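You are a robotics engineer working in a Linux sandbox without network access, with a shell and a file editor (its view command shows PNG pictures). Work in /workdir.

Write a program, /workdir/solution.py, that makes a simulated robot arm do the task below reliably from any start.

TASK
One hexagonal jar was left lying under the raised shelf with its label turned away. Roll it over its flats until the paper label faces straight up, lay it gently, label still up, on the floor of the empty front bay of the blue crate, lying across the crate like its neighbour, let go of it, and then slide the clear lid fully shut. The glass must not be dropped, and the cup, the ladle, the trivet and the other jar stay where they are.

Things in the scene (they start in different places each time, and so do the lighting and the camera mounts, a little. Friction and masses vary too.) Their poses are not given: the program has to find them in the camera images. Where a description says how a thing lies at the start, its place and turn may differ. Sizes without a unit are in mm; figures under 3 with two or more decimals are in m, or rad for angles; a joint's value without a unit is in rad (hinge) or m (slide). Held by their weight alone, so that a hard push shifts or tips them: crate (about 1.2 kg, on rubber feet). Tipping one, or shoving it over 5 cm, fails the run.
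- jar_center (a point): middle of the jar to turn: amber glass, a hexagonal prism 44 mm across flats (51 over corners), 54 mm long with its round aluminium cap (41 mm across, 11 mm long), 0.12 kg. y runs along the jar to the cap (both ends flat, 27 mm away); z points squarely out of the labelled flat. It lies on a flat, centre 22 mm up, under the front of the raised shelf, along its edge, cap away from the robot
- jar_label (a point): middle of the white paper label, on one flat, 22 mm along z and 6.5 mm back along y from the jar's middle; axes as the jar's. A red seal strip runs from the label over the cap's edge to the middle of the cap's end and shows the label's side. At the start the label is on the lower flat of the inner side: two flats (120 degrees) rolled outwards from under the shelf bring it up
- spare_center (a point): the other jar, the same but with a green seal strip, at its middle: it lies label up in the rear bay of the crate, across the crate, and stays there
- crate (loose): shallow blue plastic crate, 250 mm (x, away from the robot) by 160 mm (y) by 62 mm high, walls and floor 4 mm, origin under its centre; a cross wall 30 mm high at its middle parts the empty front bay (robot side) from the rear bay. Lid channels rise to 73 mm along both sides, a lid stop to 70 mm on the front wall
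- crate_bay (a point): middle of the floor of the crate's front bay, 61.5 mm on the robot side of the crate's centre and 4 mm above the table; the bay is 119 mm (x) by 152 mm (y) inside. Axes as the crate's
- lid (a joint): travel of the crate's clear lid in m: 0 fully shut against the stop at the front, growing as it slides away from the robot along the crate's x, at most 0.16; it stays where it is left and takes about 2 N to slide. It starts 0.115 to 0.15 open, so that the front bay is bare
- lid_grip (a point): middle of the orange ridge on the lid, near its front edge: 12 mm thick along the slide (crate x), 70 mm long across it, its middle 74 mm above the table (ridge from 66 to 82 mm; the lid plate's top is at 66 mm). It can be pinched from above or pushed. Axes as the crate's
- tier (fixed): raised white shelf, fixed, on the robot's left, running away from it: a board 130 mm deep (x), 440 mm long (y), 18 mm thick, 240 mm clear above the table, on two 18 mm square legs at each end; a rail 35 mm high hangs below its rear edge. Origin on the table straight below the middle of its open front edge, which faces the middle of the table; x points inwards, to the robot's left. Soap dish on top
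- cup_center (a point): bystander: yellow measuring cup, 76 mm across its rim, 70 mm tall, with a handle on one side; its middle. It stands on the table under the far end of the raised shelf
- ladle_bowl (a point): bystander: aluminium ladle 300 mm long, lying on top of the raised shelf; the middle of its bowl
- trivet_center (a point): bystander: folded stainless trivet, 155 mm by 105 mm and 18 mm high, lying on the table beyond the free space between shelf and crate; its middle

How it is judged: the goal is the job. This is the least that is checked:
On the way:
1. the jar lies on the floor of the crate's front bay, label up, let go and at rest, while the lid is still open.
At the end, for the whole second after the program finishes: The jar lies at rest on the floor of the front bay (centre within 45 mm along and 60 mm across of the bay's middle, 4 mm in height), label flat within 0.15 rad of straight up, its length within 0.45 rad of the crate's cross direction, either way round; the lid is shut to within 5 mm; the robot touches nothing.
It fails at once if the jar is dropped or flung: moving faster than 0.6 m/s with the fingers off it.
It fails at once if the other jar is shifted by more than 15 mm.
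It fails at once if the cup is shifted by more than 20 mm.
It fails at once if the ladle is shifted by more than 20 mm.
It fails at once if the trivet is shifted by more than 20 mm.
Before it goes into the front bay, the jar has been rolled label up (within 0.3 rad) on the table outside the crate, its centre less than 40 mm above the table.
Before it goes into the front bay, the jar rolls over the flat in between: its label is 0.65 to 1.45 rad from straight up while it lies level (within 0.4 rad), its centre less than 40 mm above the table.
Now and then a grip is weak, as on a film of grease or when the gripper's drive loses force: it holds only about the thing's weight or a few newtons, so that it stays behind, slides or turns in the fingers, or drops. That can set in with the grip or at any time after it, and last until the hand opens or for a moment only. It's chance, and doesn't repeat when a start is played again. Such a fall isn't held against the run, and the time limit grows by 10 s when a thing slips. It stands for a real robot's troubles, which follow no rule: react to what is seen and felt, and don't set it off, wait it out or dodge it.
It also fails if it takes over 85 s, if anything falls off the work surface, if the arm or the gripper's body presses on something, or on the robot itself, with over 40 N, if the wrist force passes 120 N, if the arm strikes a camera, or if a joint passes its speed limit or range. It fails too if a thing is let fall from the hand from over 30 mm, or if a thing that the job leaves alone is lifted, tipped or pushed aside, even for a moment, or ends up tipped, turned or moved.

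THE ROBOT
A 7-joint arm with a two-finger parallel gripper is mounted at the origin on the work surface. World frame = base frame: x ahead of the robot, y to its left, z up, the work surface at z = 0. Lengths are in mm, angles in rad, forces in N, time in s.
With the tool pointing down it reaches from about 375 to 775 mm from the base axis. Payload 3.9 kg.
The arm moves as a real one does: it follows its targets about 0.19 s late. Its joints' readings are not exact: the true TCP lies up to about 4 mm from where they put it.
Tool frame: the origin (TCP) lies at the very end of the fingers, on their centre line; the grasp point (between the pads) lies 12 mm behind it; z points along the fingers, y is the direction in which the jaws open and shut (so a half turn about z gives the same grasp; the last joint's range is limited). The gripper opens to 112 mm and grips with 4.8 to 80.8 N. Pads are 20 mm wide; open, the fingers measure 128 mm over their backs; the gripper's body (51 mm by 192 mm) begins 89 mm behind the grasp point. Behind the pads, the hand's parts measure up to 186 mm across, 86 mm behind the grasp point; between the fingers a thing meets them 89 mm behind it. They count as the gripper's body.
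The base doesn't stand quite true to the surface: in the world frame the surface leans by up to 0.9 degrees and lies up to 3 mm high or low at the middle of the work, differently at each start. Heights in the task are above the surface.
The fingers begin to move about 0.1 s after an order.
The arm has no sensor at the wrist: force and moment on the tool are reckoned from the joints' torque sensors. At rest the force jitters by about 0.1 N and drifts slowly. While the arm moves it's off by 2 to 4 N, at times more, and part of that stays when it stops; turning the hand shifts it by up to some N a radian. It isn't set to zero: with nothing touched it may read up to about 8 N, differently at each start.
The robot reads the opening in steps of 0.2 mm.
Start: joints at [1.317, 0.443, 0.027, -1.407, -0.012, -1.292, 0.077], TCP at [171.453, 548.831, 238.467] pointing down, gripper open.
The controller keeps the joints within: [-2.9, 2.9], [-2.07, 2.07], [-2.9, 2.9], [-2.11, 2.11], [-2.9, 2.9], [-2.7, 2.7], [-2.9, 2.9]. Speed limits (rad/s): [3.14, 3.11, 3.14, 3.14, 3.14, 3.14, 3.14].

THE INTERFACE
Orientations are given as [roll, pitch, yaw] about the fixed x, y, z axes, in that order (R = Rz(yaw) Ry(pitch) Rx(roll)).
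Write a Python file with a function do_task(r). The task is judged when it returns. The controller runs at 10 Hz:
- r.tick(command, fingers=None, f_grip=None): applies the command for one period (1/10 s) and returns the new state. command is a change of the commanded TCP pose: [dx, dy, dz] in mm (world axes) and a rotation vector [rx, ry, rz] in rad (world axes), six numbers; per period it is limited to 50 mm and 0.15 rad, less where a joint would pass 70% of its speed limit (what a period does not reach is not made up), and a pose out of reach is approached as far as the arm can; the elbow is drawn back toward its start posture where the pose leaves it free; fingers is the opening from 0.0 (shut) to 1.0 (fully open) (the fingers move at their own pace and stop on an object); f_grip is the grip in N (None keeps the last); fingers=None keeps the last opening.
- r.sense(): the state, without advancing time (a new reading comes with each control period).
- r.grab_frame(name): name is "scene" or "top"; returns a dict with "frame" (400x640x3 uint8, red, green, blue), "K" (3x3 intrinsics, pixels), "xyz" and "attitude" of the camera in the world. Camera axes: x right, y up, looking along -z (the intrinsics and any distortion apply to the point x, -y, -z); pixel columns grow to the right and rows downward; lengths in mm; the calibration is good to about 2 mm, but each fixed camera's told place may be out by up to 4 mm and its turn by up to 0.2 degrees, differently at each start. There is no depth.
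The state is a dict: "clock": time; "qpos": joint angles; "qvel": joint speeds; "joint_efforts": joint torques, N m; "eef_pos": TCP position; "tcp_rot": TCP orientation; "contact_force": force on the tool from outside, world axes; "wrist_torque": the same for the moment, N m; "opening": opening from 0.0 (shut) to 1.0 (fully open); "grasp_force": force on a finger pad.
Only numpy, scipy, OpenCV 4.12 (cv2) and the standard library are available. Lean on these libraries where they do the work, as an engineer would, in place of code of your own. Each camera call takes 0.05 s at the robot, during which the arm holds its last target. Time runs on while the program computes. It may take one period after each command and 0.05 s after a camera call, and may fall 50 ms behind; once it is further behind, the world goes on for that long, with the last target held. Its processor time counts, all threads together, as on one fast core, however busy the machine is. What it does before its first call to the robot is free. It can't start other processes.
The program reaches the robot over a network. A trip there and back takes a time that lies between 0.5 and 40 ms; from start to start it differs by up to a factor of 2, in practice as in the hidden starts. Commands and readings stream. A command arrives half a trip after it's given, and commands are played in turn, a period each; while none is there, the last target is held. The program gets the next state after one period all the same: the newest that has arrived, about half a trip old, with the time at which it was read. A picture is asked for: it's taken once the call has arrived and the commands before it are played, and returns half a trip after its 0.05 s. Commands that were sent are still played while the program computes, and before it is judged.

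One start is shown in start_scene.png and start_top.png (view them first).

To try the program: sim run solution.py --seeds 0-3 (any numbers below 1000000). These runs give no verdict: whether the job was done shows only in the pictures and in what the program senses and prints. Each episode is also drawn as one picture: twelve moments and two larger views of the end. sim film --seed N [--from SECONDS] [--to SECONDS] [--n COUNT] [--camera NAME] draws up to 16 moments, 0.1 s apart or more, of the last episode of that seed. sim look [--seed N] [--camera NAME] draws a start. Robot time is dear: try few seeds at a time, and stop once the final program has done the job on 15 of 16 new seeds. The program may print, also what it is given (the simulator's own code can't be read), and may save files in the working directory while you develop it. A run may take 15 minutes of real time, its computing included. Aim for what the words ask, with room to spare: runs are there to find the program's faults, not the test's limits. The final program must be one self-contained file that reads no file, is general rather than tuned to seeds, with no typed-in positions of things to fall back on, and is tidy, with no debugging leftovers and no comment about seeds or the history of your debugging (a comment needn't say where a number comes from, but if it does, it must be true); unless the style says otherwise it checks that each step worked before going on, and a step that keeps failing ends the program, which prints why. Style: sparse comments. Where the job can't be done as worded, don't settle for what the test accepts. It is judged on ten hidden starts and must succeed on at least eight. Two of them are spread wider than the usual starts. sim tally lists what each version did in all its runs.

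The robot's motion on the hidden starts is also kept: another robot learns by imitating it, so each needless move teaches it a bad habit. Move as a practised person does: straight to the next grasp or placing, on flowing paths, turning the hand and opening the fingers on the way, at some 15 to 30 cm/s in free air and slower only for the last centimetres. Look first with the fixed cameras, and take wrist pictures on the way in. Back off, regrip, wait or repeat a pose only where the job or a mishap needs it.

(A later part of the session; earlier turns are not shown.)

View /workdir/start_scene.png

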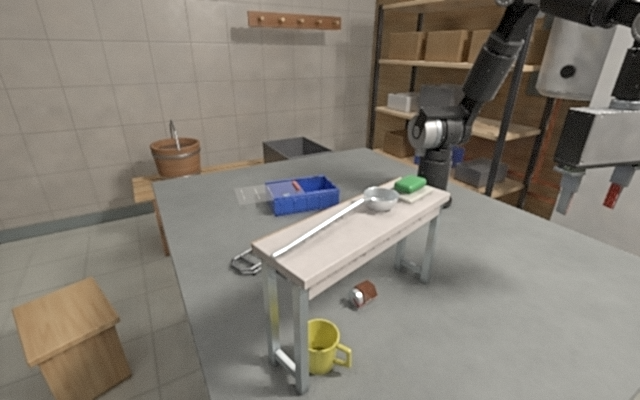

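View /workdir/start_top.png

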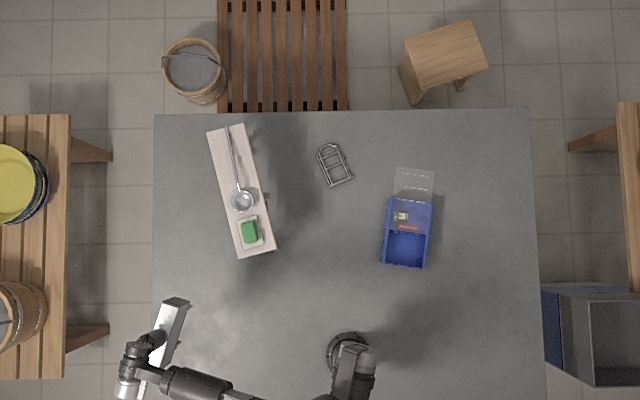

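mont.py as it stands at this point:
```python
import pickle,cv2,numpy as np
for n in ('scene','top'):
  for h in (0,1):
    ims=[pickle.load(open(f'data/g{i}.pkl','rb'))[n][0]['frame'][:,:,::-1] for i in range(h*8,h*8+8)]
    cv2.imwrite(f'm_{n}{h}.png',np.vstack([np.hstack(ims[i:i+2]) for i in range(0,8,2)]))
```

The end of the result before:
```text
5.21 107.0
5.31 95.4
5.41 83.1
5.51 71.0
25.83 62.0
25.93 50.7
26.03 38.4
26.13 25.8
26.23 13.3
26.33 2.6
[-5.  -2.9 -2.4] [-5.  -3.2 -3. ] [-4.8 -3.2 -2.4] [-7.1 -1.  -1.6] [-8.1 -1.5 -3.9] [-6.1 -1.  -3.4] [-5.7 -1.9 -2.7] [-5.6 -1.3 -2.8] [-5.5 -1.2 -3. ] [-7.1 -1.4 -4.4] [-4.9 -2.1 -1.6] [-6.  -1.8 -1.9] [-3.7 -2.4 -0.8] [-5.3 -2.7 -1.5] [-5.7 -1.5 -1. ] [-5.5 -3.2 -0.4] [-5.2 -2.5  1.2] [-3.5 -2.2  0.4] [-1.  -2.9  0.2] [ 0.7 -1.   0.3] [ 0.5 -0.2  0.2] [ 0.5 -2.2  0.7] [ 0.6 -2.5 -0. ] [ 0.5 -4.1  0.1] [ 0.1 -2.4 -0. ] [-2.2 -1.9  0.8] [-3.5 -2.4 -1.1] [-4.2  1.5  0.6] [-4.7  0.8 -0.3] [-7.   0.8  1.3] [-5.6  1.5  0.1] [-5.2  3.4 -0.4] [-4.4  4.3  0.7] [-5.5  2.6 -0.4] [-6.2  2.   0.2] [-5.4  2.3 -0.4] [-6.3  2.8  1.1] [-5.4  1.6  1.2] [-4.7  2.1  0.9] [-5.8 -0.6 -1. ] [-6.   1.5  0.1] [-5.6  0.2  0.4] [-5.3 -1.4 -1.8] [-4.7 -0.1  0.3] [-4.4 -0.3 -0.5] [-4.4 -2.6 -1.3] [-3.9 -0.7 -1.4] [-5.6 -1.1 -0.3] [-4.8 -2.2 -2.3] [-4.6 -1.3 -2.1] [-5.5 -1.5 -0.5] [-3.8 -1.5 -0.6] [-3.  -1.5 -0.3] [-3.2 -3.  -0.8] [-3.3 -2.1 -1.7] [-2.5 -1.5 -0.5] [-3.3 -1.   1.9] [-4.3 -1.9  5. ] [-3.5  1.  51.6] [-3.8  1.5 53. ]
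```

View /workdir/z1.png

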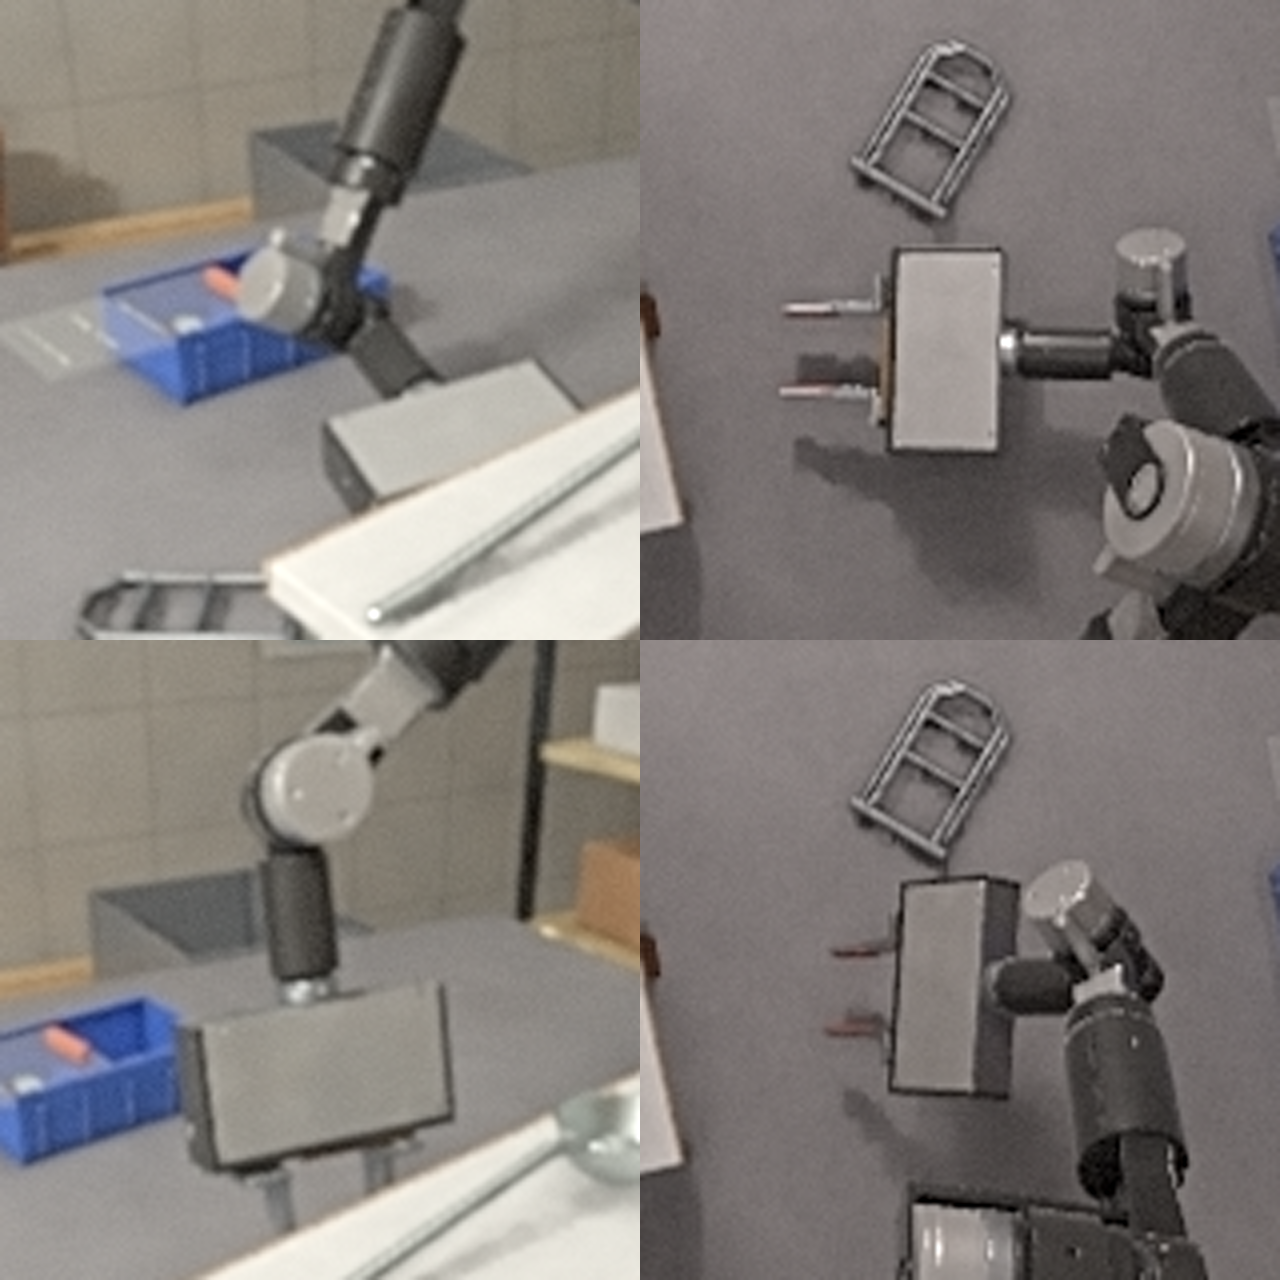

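```bash
cd /workdir; cat > vis.py <<'E'
from collections import namedtuple
from itertools import product

import cv2
import numpy as np
from scipy.ndimage import map_coordinates
from scipy.optimize import minimize
from scipy.spatial.transform import Rotation

cv2.setNumThreads(1)

UP = np.array([0.0, 0.0, 1.0])
FLAT = np.pi / 3
JAR_R, JAR_SIDE, JAR_LEN = 22.0, 25.4, 54.0
SHELF_DEPTH, SHELF_LEN, SHELF_UNDER, SHELF_TOP = 130.0, 440.0, 240.0, 258.0
CRATE_LEN, CRATE_WIDTH, CRATE_TOP, CRATE_FLOOR = 250.0, 160.0, 73.0, 4.0
BAY_X, RIDGE_TOP = -61.5, 82.0


class Failure(Exception):
    pass


def heading(yaw):
    return np.array([np.cos(yaw), np.sin(yaw), 0.0])


def wrap(angle, period=2 * np.pi):
    return (angle + period / 2) % period - period / 2


class Frame:
    """A place and a turn on the table."""

    def __init__(self, x, y, yaw):
        self.origin, self.yaw = np.array([x, y, 0.0]), yaw
        self.axes = np.array([heading(yaw), heading(yaw + np.pi / 2), UP])

    def world(self, p):
        return self.origin + np.asarray(p, float) @ self.axes

    def local(self, p):
        return (np.asarray(p, float) - self.origin) @ self.axes.T


def corners(xs, ys, zs):
    return np.array(list(product(xs, ys, zs)), float)


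class View:
    """One camera picture with its calibration."""

    def __init__(self, shot):
        self.rgb = shot["frame"].astype(np.float32)
        self.K, self.eye = shot["K"], shot["xyz"]
        self.R = Rotation.from_euler("xyz", shot["attitude"]).as_matrix() * [1, -1, -1]
        red, green, blue = cv2.split(cv2.log(self.rgb + 12))
        self.light = (red + green + blue) / 3
        self.red = red - (green + blue) / 2
        self.blue = blue - (red + green) / 2

    def pixel(self, p):
        c = (np.asarray(p, float) - self.eye) @ self.R @ self.K.T
        return c[..., :2] / c[..., 2:]

    def point(self, px, z):
        px = np.asarray(px, float)
        ray = np.concatenate([px, np.ones_like(px[..., :1])], -1) @ np.linalg.inv(self.K).T @ self.R.T
        return self.eye + ray * (z - self.eye[2]) / ray[..., 2:]

    def outline(self, points):
        return cv2.convexHull(self.pixel(points).astype(np.float32))[:, 0]

    def mask(self, points):
        m = np.zeros(self.red.shape, np.uint8)
        return cv2.fillConvexPoly(m, np.int32(np.round(self.outline(points))), 1) > 0


def sample(image, px):
    return map_coordinates(image, [px[..., 1], px[..., 0]], order=1, mode="nearest")


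def maximise(score, start, steps, rounds):
    simplex = np.vstack([np.zeros(len(start)), np.eye(len(start))])
    best = minimize(lambda u: -score(start + u * steps), simplex[0], method="Nelder-Mead",
                    options=dict(initial_simplex=simplex, maxfev=rounds, xatol=0.03, fatol=1e-3))
    return start + best.x * steps, -best.fun


def edge_contrast(image, polygon, cap):
    """Mean step in the image from outside to inside a convex polygon."""
    side = np.roll(polygon, -1, 0) - polygon
    length = np.linalg.norm(side, axis=1)
    inward = (side[:, ::-1] * [-1, 1] / length[:, None])[:, None]
    along = polygon[:, None] + side[:, None] * np.linspace(0.04, 0.96, 30)[:, None]
    step = sample(image, along + inward) - sample(image, along - inward)
    return np.average(np.tanh(step / cap).mean(1), weights=length)


def find_shelf(top):
    board = corners((0, SHELF_DEPTH), (-SHELF_LEN / 2, SHELF_LEN / 2), (SHELF_TOP,))
    light = cv2.GaussianBlur(top.light, (0, 0), 0.7)
    cell, size = 5.0, 200
    w, h = round(SHELF_DEPTH / cell), round(SHELF_LEN / cell)
    square = np.float32([[0, 0], [size, 0], [size, size], [0, size]])
    found = []
    # Slide the board's outline over plan views of the left half of the work area.
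    for yaw in np.pi / 2 + np.radians(np.arange(-50, 51, 2.5)):
        plan = Frame(500, 330, yaw)

        def place(uv):
            return plan.world(np.c_[(uv - size / 2) * cell, np.full(len(uv), SHELF_TOP)])

        H = cv2.getPerspectiveTransform(square, np.float32(top.pixel(place(square))))
        im = cv2.warpPerspective(light, H, (size, size), flags=cv2.INTER_LINEAR | cv2.WARP_INVERSE_MAP)
        gx = cv2.blur(np.clip(cv2.Sobel(im, -1, 1, 0), -0.6, 0.6), (1, h), anchor=(0, 0))
        gy = cv2.blur(np.clip(cv2.Sobel(im, -1, 0, 1), -0.6, 0.6), (w, 1), anchor=(0, 0))
        score = 2 * (gx[:-h, :-w] - gx[:-h, w:]) + gy[:-h, :-w] - gy[h:, :-w]
        _, value, _, (u, v) = cv2.minMaxLoc(score)
        found.append((value, *place(np.array([[u, v + h / 2]]))[0, :2], yaw))
    pose, fit = maximise(lambda p: edge_contrast(light, top.outline(Frame(*p).world(board)), 0.25),
                         np.array(max(found)[1:]), np.array([3, 3, 0.015]), 100)
    if fit < 0.25:
        raise Failure("the shelf is not to be seen")
    return Frame(*pose), fit


def find_crate(top):
    box = corners((-CRATE_LEN / 2, CRATE_LEN / 2), (-CRATE_WIDTH / 2, CRATE_WIDTH / 2), (0, CRATE_TOP - 3))
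    blue = cv2.GaussianBlur(top.blue, (0, 0), 0.7)
    area = top.mask(corners((150, 900), (-620, 250), (0,)))
    blob = ((blue > np.median(blue[area]) + 0.2) & area).astype(np.uint8)
    blob = cv2.morphologyEx(blob, cv2.MORPH_CLOSE, np.ones((5, 5), np.uint8))
    contours = cv2.findContours(blob, cv2.RETR_EXTERNAL, cv2.CHAIN_APPROX_NONE)[0]
    if not contours:
        raise Failure("the crate is not to be seen")
    rim = top.point(max(contours, key=cv2.contourArea)[:, 0], CRATE_TOP / 2)
    (x, y), _, angle = cv2.minAreaRect(np.float32(rim[:, :2]))
    start = np.array([x, y, wrap(np.radians(angle), np.pi / 2)])
    pose, fit = maximise(lambda p: edge_contrast(blue, top.outline(Frame(*p).world(box)), 0.5),
                         start, np.array([4, 4, 0.03]), 100)
    if fit < 0.15:
        raise Failure("the crate is not to be seen")
    return Frame(*pose), fit


def find_ridge(top, crate):
    """Place of the lid's ridge along the crate, or None if it is hidden."""
    xs, ys = np.arange(-125.0, 90.0), np.arange(-30.0, 31.0, 4)
    grid = corners(xs, ys, (RIDGE_TOP - 3,))
    profile = np.median(sample(top.red, top.pixel(crate.world(grid))).reshape(len(xs), -1), axis=1)
    if profile.max() < 0.25:
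        return None
    weight = np.maximum(profile - profile.max() / 2, 0) * (abs(xs - xs[profile.argmax()]) < 14)
    return np.average(xs, weights=weight)
E
cat > t1.py <<'E'
from vis import *
import pickle,time
T=[]
for i in range(16):
    d=pickle.load(open(f'data/g{i}.pkl','rb')); t=time.process_time()
    top=View(d['top'][0]); sh,f1=find_shelf(top); t1=time.process_time(); cr,f2=find_crate(top); rx=find_ridge(top,cr)
    print(i,sh.origin.round(),round(sh.yaw-np.pi/2,3),round(f1,2),cr.origin.round(),round(cr.yaw,3),round(f2,2),round(rx,1),round(t1-t,3),round(time.process_time()-t1,3))
    im=cv2.resize(d['top'][0]['frame'][:,:,::-1],None,fx=2,fy=2)
    for P in (sh.world(corners((0,130),(-220,220),(258,))),cr.world(corners((-125,125),(-80,80),(0,70))),cr.world(corners((rx-6,rx+6),(-35,35),(82,)))):
        cv2.polylines(im,[np.int32((top.outline(P)*2+.5)*16)],True,(0,255,0),1,cv2.LINE_AA,4)
    T.append(im[200:640,380:940])
cv2.imwrite('z1.png',np.vstack([np.hstack(T[i:i+4]) for i in range(0,16,4)]))
E
python3 t1.py
```

View /workdir/z1.png

```text
0 [593. 222.   0.] -0.278 0.8 [ 518. -201.    0.] 0.048 0.29 40.2 0.064 0.014
1 [587. 319.   0.] 0.24 0.94 [ 543. -377.    0.] 0.198 0.31 26.0 0.06 0.011
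2 [590. 298.   0.] 0.112 0.89 [ 520. -252.    0.] 0.108 0.28 14.9 0.056 0.013
3 [549. 312.   0.] -0.112 0.73 [ 551. -268.    0.] -0.08 0.28 13.0 0.056 0.012
4 [676. 225.   0.] -0.017 0.87 [ 548. -284.    0.] -0.147 0.3 29.7 0.057 0.012
5 [545. 225.   0.] -0.308 0.89 [ 507. -206.    0.] -0.179 0.31 42.3 0.057 0.012
6 [535. 309.   0.] 0.079 0.67 [ 564. -180.    0.] 0.005 0.25 17.9 0.05 0.007
7 [441. 167.   0.] 0.086 0.85 [ 461. -321.    0.] -0.179 0.34 33.1 0.045 0.009
8 [428. 210.   0.] -0.249 0.7 [ 534. -303.    0.] -0.084 0.31 32.8 0.069 0.012
9 [607. 152.   0.] -0.447 0.79 [ 471. -259.    0.] 0.195 0.29 49.1 0.039 0.007
10 [464. 130.   0.] -0.355 0.77 [ 501. -187.    0.] 0.179 0.25 28.4 0.038 0.008
11 [432. 320.   0.] 0.076 0.8 [ 477. -242.    0.] -0.013 0.32 45.9 0.037 0.008
12 [468. 166.   0.] 0.072 0.76 [ 577. -233.    0.] 0.155 0.3 29.8 0.041 0.009
13 [559. 264.   0.] -0.404 0.81 [ 594. -272.    0.] 0.018 0.28 48.5 0.037 0.007
14 [512. 284.   0.] -0.079 0.87 [ 620. -165.    0.] -0.031 0.31 22.6 0.043 0.008
Traceback (most recent call last):
  File "/workdir/t1.py", line 7, in <module>
    print(i,sh.origin.round(),round(sh.yaw-np.pi/2,3),round(f1,2),cr.origin.round(),round(cr.yaw,3),round(f2,2),round(rx,1),round(t1-t,3),round(time.process_time()-t1,3))
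                                                                                                                ~~~~~^^^^^^
TypeError: type NoneType doesn't define __round__ method
```

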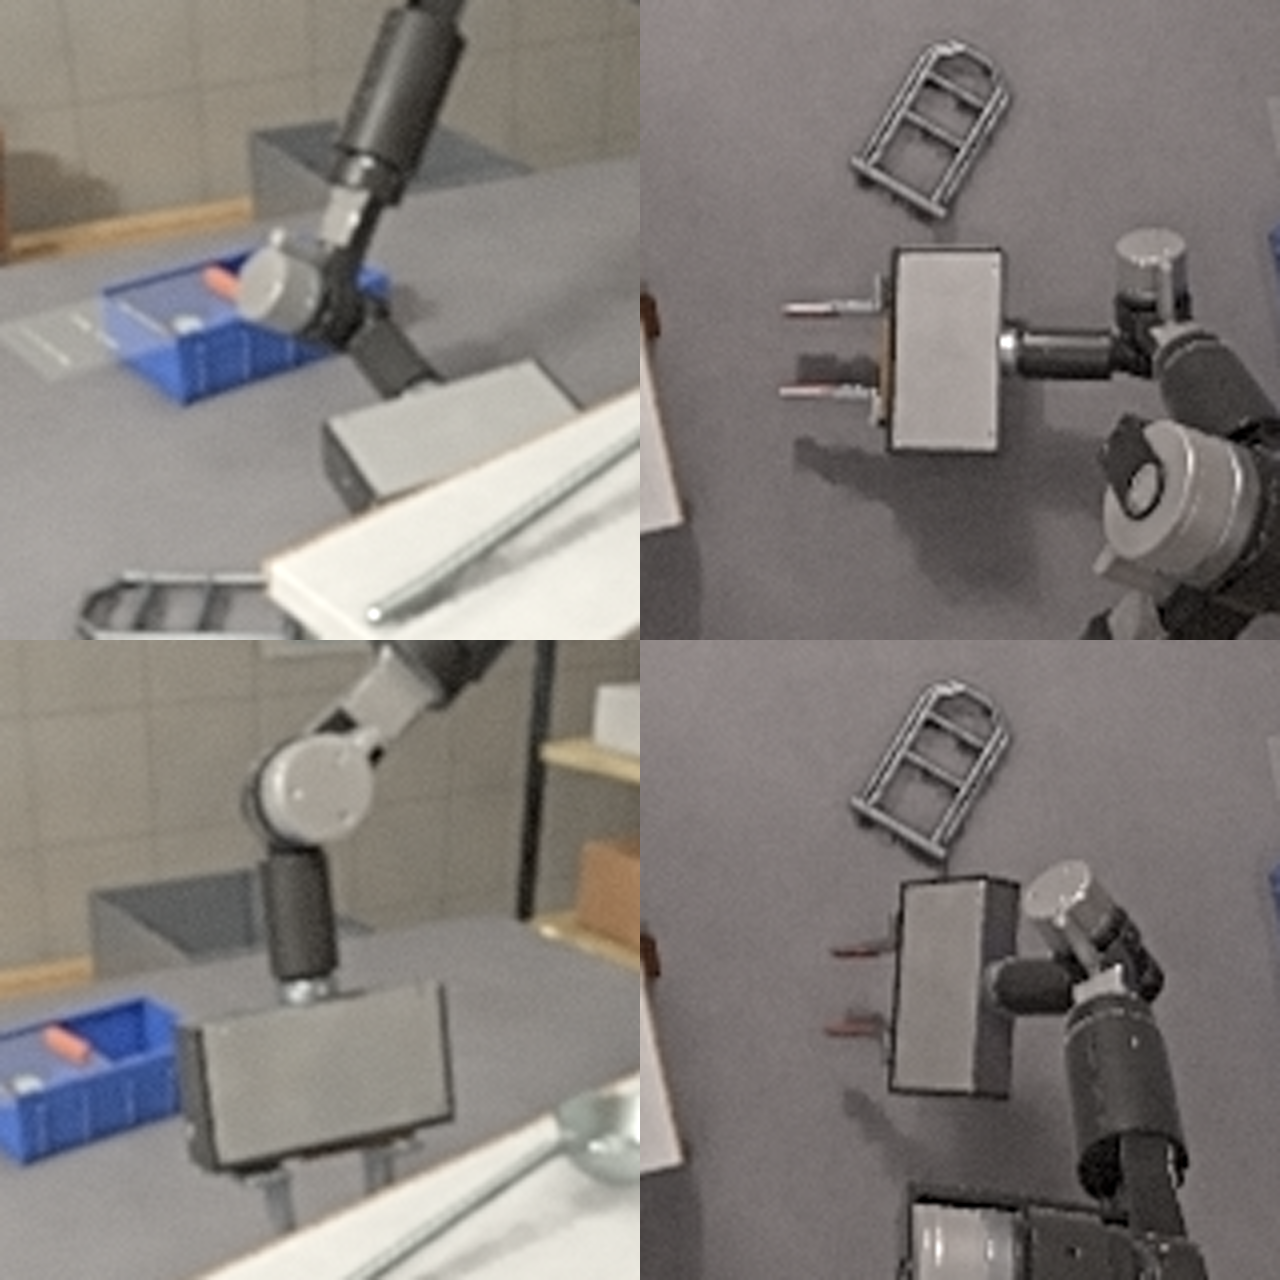

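```bash
cd /workdir; python3 - <<'E'
s=open('vis.py').read()
s=s.replace("""    if profile.max() < 0.25:
        return None
""","""    profile = np.maximum(profile - np.median(top.red[top.mask(crate.world(AROUND))]) * 0, 0)
    if profile.max() < 0.12:
        return None
    print(profile.max())
""").replace("    profile = np.maximum(profile - np.median(top.red[top.mask(crate.world(AROUND))]) * 0, 0)\n","")
open('vis.py','w').write(s)
E
python3 t1.py | grep -v '\['; python3 t1.py | tail -1
```

View /workdir/z1.png

```text
0.31722617
0.27677423
0.30058643
0.29555342
0.35327142
0.2942868
0.27927688
0.30607003
0.33379483
0.29715332
0.30548224
0.3485412
0.2606743
0.2595285
0.30044025
0.23984227
15 [476. 208.   0.] -0.355 0.9 [ 475. -294.    0.] 0.19 0.3 28.5 0.039 0.008
```

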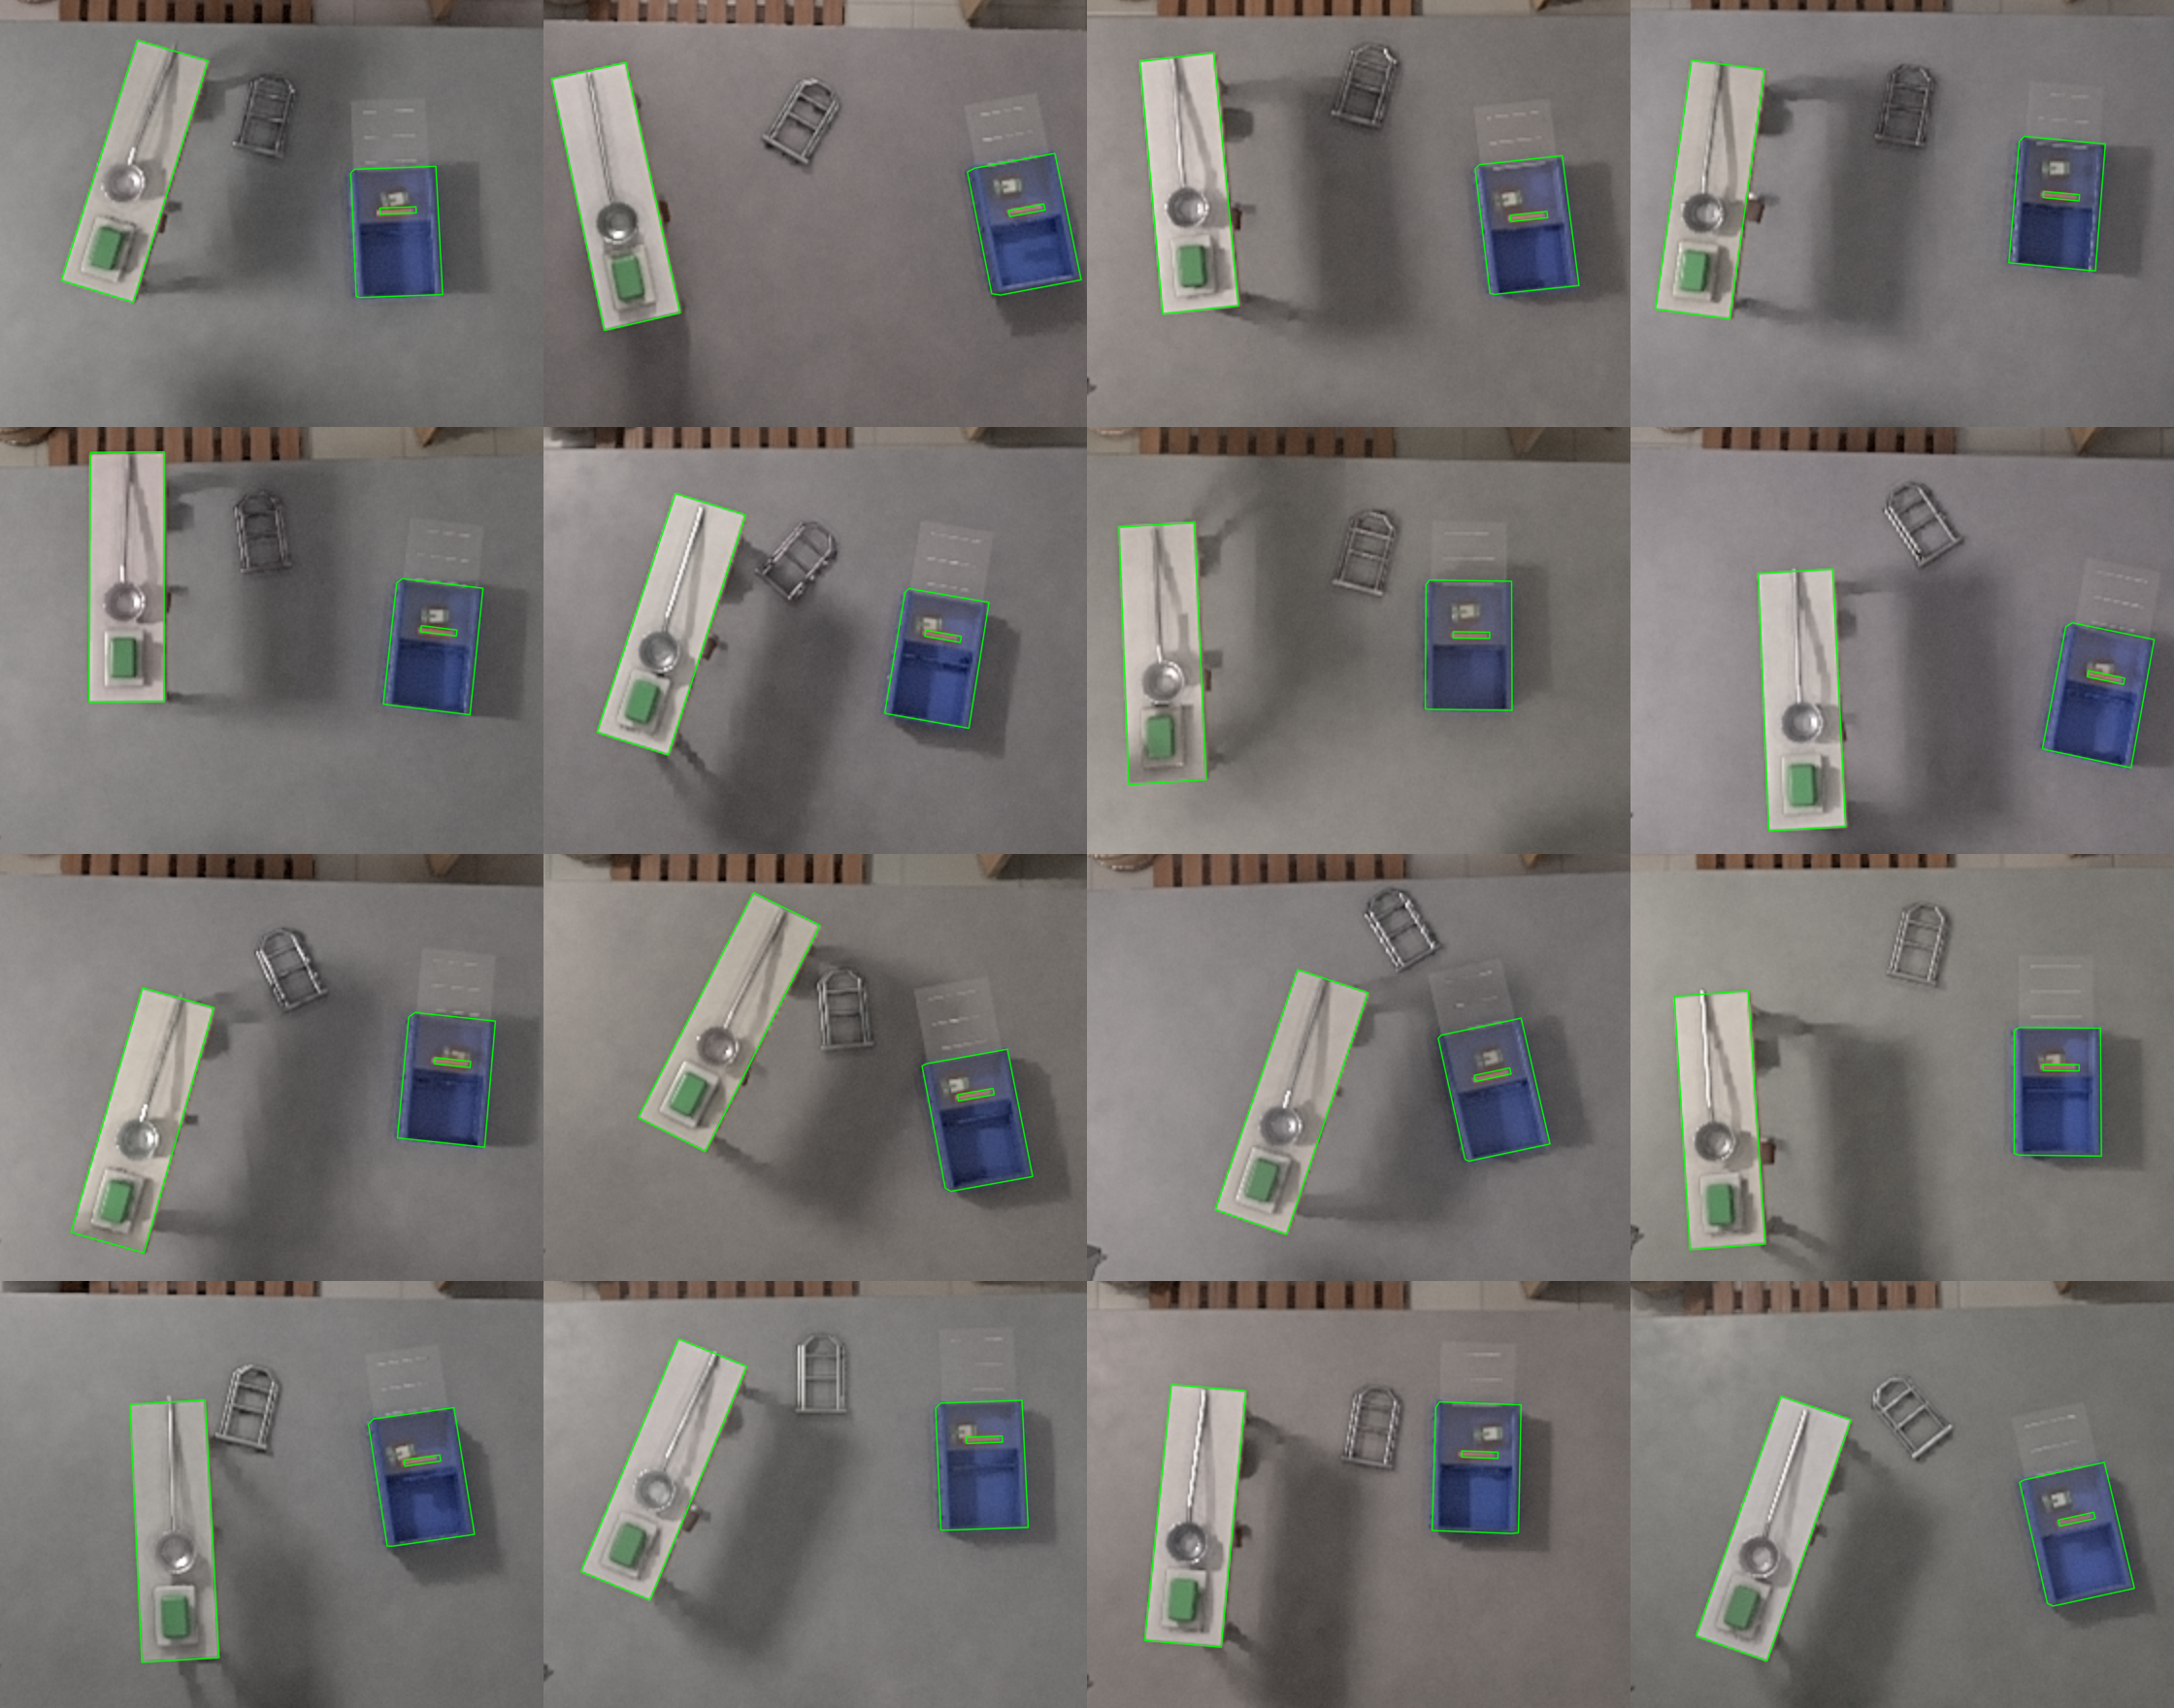

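```bash
cd /workdir; python3 - <<'E'
s=open('vis.py').read()
s=s.replace("    print(profile.max())\n","")
s+='''

# yaw points across the jar, with the cap to its left; the label is `turn` flats from the top, towards yaw.
Jar = namedtuple("Jar", "x y z yaw turn")


def jar_faces():
    """The label-up jar as (corners, normal, redness), in drawing order within glass and cap."""
    def ring(radius, y, n):
        a = (np.arange(n) + 0.5) * 2 * np.pi / n
        return np.c_[radius * np.sin(a), np.full(n, y), radius * np.cos(a)]

    def prism(radius, y0, y1, n, red):
        a, b = ring(radius, y0, n), ring(radius, y1, n)
        sides = [(np.array([a[i - 1], a[i], b[i], b[i - 1]]), (a[i - 1] + a[i]) * [1, 0, 1], red) for i in range(n)]
        return sides + [(a, (0, -1, 0), red), (b, (0, 1, 0), red)]

    def patch(half, y0, y1, z, red):
        return np.array([[-half, y0, z], [half, y0, z], [half, y1, z], [-half, y1, z]]), UP, red

    seal_end = np.array([[-6, 27, 0], [6, 27, 0], [6, 27, 20.5], [-6, 27, 20.5]]), (0, 1, 0), 1.0
    glass = prism(JAR_SIDE, -27, 15, 6, 1.0) + [patch(11, -20, 9, JAR_R, 0.0)]
    cap = prism(20.5, 16, 27, 12, 0.0) + [patch(6, 15, 27, 20.5, 1.0), seal_end]
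    return glass, cap


GLASS, CAP = jar_faces()


def draw_jar(view, jar, corner, size, fine=4):
    frame = Frame(jar.x, jar.y, jar.yaw)
    axes = Rotation.from_rotvec([0, jar.turn * FLAT, 0]).as_matrix().T @ frame.axes
    centre = np.array(jar[:3])
    eye = axes @ (view.eye - centre)
    im = np.zeros((size * fine, size * fine), np.uint8)
    for points, normal, red in GLASS + CAP if eye[1] > 15 else CAP + GLASS:
        if np.dot(eye - points[0], normal) > 0:
            px = (view.pixel(centre + points @ axes) - corner + 0.5) * fine - 0.5
            cv2.fillConvexPoly(im, np.int32(px * 16), int(red * 200), shift=4)
    return cv2.GaussianBlur(cv2.resize(np.float32(im), (size, size), interpolation=cv2.INTER_AREA), (0, 0), 0.9)


def window(view, jar):
    size = 2 * int(45 * view.K[0, 0] / np.linalg.norm(view.eye - jar[:3])) + 3
    return np.int32(np.round(view.pixel(jar[:3]))) - size // 2, size


def spot(view, jar, area):
    corner, size = window(view, jar)
    score = cv2.matchTemplate(view.red, draw_jar(view, jar, corner, size), cv2.TM_CCOEFF_NORMED)
    h = size // 2
    _, value, _, px = cv2.minMaxLoc(score, np.uint8(area[h:-h, h:-h]))
    x, y, _ = view.point(np.array(px) + view.pixel(jar[:3]) - corner, jar.z)
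    return jar._replace(x=x, y=y), value


def refine(view, jar):
    corner, size = window(view, jar)
    seen = view.red[corner[1]:corner[1] + size, corner[0]:corner[0] + size]

    def score(p):
        im = draw_jar(view, jar._replace(x=p[0], y=p[1], yaw=p[2]), corner, size)
        return cv2.matchTemplate(seen, im, cv2.TM_CCOEFF_NORMED)[0, 0]
    p, fit = maximise(score, np.array([jar.x, jar.y, jar.yaw]), np.array([2, 2, 0.1]), 60)
    return jar._replace(x=p[0], y=p[1], yaw=p[2]), fit


def first_jar(scene, shelf):
    jar = Jar(*shelf.world([40, 0, JAR_R]), shelf.yaw - np.pi, -2)
    area = scene.mask(shelf.world(corners((-20, 100), (-130, 150), (JAR_R,))))
    jar, v = spot(scene, jar, area)
    jar, v = spot(scene, jar, area)
    return refine(scene, jar)
'''
open('vis.py','w').write(s)
E
cat > t2.py <<'E'
from vis import *
import pickle,time
T=[]
for i in range(16):
    d=pickle.load(open(f'data/g{i}.pkl','rb'))
    top=View(d['top'][0]); sh,f1=find_shelf(top); o=[]
    for k in range(3):
        sc=View(d['scene'][k]); t=time.process_time(); j,f=first_jar(sc,sh); t=time.process_time()-t
        o.append((*sh.local(j[:3])[:2].round(1),round(wrap(j.yaw-sh.yaw+np.pi),2),round(float(f),2)))
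    print(i,np.array(o).ravel().tolist(),round(t,3))
    c,s=window(sc,j); a=sc.red[c[1]:c[1]+s,c[0]:c[0]+s]; a=(a-a.min())/(a.max()-a.min())*255
    T.append(cv2.resize(np.hstack([a,draw_jar(sc,j,c,s)]),(400,200),interpolation=cv2.INTER_NEAREST))
cv2.imwrite('z1.png',np.vstack([np.hstack(T[i:i+4]) for i in range(0,16,4)]))
E
python3 t2.py
```

View /workdir/z1.png

```text
0 [35.5, 67.5, 0.15, 0.96, 35.5, 67.4, 0.15, 0.96, 35.6, 67.4, 0.15, 0.96] 0.054
1 [33.9, 11.7, -0.01, 0.96, 33.9, 11.7, -0.01, 0.96, 33.9, 11.7, -0.01, 0.96] 0.028
2 [39.3, 53.4, -0.11, 0.94, 39.3, 53.5, -0.11, 0.94, 39.3, 53.4, -0.11, 0.94] 0.055
3 [38.3, 12.4, -0.07, 0.95, 38.1, 12.4, -0.08, 0.95, 38.1, 12.4, -0.08, 0.95] 0.031
4 [33.5, 17.5, -0.07, 0.96, 33.4, 17.3, -0.08, 0.96, 33.4, 17.2, -0.08, 0.96] 0.038
5 [30.3, 13.2, -0.17, 0.95, 29.5, 13.1, -0.18, 0.96, 29.4, 13.4, -0.16, 0.95] 0.034
6 [39.9, 42.6, -0.01, 0.97, 39.9, 42.6, -0.01, 0.97, 39.9, 42.6, -0.01, 0.96] 0.031
7 [37.7, 64.3, 0.15, 0.96, 37.6, 64.3, 0.15, 0.96, 38.3, 63.8, 0.17, 0.96] 0.035
8 [43.4, 11.7, 0.04, 0.96, 43.8, 11.0, 0.04, 0.96, 43.4, 11.8, 0.04, 0.96] 0.029
9 [37.4, 71.9, 0.15, 0.95, 37.4, 71.5, 0.16, 0.95, 37.4, 71.7, 0.16, 0.95] 0.055
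10 [37.2, -13.1, 0.17, 0.96, 36.7, -13.0, 0.18, 0.96, 36.6, -12.8, 0.19, 0.96] 0.056
11 [32.7, 53.8, -0.04, 0.94, 32.7, 53.8, -0.0, 0.94, 32.7, 53.8, -0.04, 0.94] 0.043
12 [30.8, -7.8, -0.09, 0.88, 30.8, -7.8, -0.09, 0.88, 30.8, -7.8, -0.09, 0.88] 0.034
13 [22.4, 77.6, -0.2, 0.94, 21.8, 77.9, -0.21, 0.94, 22.6, 77.7, -0.21, 0.94] 0.037
14 [42.3, 25.9, 0.1, 0.96, 42.5, 25.6, 0.14, 0.96, 42.3, 25.8, 0.1, 0.96] 0.033
15 [47.1, -10.5, -0.07, 0.95, 47.5, -11.0, -0.05, 0.95, 47.2, -10.5, -0.06, 0.95] 0.032
[ WARN:0@3.055] global loadsave.cpp:1063 imwrite_ Unsupported depth image for selected encoder is fallbacked to CV_8U.
```

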